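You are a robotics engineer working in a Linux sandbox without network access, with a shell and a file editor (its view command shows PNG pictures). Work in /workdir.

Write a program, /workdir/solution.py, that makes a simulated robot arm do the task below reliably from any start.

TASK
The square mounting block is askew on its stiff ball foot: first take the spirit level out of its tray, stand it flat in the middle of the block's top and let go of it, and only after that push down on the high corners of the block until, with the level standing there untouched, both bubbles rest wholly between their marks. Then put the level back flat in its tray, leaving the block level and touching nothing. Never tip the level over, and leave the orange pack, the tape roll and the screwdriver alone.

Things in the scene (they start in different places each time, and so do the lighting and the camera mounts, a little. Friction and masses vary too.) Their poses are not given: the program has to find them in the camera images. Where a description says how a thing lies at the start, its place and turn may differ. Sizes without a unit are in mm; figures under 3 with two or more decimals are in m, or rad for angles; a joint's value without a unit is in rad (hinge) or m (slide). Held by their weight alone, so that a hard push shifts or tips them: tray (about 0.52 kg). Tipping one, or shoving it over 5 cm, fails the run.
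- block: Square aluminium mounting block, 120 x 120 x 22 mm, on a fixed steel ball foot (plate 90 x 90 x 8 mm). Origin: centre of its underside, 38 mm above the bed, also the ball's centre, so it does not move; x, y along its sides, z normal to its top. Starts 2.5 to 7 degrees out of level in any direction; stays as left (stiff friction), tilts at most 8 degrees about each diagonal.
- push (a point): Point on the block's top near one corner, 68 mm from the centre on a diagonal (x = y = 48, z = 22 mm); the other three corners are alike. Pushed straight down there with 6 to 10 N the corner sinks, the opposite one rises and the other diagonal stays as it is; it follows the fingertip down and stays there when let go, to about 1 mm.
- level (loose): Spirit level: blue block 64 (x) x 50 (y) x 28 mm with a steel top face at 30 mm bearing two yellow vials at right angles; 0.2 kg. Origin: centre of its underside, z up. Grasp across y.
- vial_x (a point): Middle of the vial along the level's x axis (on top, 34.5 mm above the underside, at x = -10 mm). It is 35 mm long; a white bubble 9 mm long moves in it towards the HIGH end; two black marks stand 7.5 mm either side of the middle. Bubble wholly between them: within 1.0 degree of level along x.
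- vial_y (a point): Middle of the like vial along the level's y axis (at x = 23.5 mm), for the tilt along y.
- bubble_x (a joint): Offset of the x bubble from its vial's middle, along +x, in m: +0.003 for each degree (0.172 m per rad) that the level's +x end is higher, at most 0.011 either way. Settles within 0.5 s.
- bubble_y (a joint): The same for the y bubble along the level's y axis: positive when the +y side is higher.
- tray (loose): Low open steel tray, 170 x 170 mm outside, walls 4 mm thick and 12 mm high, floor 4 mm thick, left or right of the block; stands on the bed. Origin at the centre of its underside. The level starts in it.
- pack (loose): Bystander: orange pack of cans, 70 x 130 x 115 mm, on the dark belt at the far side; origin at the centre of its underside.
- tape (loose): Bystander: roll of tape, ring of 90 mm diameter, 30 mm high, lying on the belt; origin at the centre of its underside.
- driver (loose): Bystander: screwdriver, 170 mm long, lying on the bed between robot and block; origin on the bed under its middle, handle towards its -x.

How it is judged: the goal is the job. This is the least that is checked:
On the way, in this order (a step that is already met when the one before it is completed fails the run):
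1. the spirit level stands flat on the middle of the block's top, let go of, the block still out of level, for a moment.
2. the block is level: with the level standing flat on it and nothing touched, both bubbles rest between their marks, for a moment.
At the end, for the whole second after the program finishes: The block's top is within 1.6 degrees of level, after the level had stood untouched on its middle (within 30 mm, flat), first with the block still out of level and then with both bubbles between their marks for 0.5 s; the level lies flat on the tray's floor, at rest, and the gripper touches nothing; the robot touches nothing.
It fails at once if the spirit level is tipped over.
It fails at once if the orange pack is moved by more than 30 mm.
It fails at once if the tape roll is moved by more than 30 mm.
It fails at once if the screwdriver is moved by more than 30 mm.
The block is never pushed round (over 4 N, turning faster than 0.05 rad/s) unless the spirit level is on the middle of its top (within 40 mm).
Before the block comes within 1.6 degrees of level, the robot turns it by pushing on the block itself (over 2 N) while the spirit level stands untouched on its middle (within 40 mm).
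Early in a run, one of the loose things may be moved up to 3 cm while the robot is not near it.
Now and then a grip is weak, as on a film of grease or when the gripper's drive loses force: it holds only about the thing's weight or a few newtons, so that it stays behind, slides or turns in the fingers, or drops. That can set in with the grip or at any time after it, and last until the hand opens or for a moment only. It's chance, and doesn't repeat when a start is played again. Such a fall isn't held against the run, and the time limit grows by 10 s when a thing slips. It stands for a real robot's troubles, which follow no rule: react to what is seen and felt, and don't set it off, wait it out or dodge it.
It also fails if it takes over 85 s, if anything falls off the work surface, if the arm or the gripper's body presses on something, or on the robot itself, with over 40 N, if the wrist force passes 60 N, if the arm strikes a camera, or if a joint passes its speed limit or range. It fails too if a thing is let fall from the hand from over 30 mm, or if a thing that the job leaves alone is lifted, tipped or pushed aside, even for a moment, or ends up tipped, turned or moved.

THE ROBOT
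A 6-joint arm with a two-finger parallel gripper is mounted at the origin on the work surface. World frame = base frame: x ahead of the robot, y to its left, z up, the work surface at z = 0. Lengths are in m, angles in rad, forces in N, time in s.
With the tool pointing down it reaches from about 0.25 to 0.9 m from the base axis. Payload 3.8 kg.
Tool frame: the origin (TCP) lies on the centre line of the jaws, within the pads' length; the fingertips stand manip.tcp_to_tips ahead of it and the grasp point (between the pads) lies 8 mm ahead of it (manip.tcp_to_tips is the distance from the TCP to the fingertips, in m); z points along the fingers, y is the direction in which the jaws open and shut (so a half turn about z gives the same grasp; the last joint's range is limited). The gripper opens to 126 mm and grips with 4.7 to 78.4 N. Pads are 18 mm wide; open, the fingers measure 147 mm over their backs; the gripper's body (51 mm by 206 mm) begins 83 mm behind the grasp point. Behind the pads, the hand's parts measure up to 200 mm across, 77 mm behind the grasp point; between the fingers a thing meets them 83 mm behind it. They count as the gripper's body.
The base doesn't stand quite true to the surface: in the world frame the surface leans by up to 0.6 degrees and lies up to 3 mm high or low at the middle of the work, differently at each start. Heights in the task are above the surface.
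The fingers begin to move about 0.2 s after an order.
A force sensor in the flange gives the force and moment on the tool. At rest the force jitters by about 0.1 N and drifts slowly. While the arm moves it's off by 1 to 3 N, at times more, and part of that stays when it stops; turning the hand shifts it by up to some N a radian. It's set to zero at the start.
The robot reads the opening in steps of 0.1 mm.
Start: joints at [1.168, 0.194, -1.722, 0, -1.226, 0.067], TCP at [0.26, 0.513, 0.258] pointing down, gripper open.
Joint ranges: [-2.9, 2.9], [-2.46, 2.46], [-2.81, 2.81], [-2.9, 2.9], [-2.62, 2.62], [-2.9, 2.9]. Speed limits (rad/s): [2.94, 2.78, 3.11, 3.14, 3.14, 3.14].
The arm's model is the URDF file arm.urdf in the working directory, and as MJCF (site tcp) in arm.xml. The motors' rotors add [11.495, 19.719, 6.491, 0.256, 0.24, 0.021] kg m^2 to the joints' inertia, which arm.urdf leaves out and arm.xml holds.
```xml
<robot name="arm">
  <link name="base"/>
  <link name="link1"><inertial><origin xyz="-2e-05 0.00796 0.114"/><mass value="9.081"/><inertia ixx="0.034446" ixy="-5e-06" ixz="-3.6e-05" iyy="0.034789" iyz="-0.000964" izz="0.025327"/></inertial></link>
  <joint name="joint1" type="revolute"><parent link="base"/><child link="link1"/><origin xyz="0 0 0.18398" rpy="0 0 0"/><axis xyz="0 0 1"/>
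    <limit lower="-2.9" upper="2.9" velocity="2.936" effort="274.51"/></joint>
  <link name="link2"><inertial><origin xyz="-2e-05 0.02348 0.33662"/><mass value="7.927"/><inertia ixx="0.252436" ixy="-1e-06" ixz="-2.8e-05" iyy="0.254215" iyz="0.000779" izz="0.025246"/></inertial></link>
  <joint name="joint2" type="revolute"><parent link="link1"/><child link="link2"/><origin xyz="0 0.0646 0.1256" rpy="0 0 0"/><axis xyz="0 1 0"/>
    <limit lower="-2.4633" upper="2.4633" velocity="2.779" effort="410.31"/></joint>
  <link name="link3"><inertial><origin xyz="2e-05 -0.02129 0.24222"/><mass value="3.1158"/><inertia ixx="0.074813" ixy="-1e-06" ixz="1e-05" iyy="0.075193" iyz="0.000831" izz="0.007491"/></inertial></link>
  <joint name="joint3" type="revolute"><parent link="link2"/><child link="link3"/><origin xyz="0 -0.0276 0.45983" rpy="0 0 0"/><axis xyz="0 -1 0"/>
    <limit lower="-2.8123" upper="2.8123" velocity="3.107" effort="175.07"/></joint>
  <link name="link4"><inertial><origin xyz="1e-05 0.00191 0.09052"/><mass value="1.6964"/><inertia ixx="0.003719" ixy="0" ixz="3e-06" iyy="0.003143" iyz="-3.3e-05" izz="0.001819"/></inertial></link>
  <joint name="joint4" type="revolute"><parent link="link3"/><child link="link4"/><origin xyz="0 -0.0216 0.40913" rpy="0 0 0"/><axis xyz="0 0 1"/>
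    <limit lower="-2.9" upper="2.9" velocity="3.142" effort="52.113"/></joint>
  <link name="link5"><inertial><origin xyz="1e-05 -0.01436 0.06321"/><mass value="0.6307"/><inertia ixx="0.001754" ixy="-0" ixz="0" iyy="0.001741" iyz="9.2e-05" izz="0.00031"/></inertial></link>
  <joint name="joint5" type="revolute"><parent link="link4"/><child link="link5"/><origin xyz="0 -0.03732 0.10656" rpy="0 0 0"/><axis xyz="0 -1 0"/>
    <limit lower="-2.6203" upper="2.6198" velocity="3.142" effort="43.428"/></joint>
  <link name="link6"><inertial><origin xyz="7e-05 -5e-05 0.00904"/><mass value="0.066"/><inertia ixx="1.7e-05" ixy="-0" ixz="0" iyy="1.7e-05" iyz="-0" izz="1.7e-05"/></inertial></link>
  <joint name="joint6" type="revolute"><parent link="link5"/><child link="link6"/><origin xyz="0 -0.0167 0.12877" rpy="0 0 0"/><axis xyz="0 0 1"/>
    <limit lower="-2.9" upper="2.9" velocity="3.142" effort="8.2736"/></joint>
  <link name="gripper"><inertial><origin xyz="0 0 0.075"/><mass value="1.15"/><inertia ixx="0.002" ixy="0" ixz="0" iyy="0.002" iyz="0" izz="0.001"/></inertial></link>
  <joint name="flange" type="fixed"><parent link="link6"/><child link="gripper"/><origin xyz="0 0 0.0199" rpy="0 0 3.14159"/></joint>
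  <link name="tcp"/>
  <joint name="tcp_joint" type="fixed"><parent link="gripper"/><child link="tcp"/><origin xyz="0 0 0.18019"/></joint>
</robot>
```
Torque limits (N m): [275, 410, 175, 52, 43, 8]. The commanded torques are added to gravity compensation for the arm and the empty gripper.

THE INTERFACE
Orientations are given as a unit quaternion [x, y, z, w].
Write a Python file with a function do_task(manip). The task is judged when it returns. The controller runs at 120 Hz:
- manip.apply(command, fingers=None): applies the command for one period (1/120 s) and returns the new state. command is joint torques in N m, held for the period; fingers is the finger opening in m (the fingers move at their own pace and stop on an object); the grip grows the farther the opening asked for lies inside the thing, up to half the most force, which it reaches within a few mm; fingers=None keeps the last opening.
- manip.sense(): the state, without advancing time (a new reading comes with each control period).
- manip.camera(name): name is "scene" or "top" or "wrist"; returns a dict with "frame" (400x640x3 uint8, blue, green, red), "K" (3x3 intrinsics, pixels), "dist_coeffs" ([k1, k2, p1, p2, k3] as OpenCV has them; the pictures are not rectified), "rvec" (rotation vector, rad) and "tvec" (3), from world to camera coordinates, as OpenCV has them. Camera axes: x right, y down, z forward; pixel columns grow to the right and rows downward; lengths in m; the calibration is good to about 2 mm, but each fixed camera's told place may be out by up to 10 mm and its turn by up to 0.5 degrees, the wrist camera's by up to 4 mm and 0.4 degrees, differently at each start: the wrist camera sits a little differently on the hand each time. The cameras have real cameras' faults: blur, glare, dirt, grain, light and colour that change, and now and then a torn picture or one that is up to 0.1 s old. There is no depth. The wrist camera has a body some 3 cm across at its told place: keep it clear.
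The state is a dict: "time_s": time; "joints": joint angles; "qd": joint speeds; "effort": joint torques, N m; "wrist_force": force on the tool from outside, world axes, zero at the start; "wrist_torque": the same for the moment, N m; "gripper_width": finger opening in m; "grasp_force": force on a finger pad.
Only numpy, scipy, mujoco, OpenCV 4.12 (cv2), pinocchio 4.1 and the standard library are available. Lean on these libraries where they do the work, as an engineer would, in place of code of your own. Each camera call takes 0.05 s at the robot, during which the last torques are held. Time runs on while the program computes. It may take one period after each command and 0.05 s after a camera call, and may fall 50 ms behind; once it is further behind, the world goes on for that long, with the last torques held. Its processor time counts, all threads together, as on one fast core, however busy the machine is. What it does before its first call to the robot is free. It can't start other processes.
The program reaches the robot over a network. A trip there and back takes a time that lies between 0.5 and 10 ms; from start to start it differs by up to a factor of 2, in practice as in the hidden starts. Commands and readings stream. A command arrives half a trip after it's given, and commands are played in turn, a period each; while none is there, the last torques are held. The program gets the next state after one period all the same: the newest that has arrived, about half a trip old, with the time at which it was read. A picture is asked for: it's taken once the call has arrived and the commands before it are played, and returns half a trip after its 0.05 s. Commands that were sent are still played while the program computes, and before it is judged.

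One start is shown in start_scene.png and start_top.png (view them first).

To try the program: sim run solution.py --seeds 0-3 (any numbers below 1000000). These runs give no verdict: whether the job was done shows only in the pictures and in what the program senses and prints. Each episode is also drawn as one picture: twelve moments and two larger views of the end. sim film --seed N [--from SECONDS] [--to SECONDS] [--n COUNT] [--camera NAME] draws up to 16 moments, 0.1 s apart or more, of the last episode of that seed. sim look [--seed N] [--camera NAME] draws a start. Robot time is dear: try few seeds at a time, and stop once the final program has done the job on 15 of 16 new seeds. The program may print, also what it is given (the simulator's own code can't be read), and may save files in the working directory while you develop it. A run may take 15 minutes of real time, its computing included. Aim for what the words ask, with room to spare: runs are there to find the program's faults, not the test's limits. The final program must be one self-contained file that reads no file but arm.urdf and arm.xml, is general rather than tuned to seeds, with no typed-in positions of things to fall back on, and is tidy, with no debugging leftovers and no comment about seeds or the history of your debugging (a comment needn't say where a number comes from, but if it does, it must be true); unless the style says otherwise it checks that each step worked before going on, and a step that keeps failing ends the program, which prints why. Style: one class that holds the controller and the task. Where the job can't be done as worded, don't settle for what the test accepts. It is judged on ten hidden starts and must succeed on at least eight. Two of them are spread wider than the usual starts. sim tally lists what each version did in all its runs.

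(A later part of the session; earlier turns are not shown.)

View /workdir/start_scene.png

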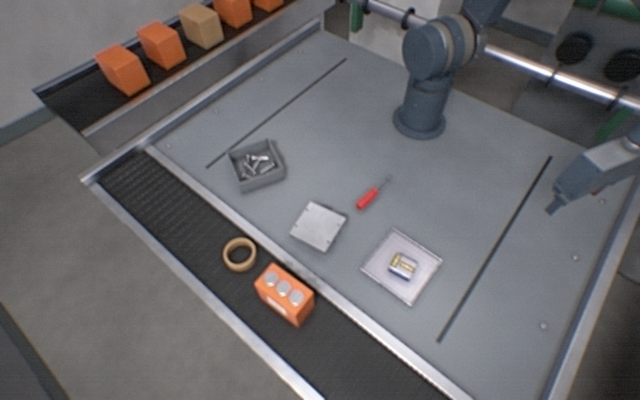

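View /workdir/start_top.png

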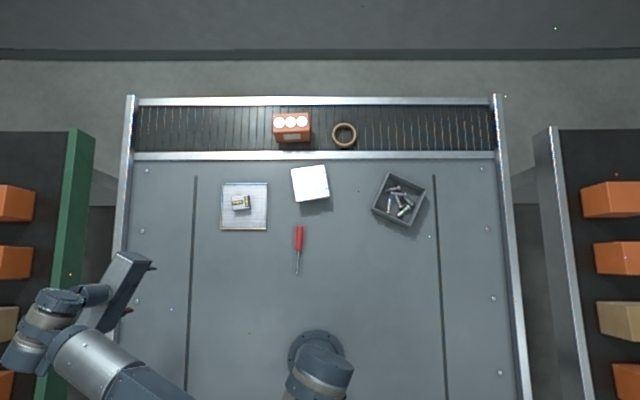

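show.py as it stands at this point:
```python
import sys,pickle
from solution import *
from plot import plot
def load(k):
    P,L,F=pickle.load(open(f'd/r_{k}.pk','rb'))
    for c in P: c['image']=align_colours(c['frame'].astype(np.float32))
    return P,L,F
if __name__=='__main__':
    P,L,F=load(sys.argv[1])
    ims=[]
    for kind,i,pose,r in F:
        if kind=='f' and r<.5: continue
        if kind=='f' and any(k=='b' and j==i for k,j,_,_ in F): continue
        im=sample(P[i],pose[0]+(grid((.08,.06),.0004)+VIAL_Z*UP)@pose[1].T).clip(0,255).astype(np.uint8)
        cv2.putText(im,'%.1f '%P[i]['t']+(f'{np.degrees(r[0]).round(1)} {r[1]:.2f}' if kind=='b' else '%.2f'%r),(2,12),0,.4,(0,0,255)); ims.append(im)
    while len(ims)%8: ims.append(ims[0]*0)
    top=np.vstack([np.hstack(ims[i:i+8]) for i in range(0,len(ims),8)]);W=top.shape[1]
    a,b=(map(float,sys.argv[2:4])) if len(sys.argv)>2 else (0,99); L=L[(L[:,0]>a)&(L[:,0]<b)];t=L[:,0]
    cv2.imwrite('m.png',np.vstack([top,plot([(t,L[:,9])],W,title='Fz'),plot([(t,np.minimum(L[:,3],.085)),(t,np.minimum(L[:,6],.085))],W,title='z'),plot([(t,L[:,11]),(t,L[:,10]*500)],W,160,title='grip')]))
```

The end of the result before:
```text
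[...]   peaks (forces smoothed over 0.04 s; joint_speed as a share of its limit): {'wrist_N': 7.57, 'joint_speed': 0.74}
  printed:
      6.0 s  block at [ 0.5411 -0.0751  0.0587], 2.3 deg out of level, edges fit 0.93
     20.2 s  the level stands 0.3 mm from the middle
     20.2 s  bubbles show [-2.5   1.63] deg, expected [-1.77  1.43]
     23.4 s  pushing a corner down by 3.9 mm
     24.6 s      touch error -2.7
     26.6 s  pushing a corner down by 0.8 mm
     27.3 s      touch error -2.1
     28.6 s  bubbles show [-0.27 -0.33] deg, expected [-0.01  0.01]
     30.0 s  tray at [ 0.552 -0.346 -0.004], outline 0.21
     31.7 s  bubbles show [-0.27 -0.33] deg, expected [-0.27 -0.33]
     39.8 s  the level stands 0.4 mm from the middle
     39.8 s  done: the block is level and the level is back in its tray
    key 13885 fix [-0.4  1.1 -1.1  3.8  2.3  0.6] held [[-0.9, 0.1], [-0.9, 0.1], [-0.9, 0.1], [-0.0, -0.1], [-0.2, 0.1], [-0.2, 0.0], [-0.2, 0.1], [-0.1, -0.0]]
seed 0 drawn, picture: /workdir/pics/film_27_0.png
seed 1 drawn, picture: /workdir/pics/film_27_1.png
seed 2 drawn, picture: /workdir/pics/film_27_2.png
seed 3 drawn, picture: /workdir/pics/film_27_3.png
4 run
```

```bash
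cd /workdir; cat > t9.py <<'E'
from show import *
rows=[]
for k,a,b in [(30432,19.8,21.4),(30432,27.9,28.9),(30432,38.7,39.7),(7791,19.9,21.3),(13885,22.5,24.4),(18682,39,42)]:
    P,L,F=load(k); L=L[(L[:,0]>a)&(L[:,0]<b)]; t=L[:,0]; z=L[:,3].min()
    rows.append(np.hstack([plot([(t,L[:,9])],520,title='Fz'),plot([(t,np.minimum(L[:,i]-z,.006)*1e3) for i in (3,6)],520,title='z meas/target'),plot([(np.minimum(L[:,3]-z,.006)*1e3,L[:,9])],520,title='F(z)')]))
cv2.imwrite('m.png',np.vstack(rows))
E
python3 t9.py
```

View /workdir/m.png

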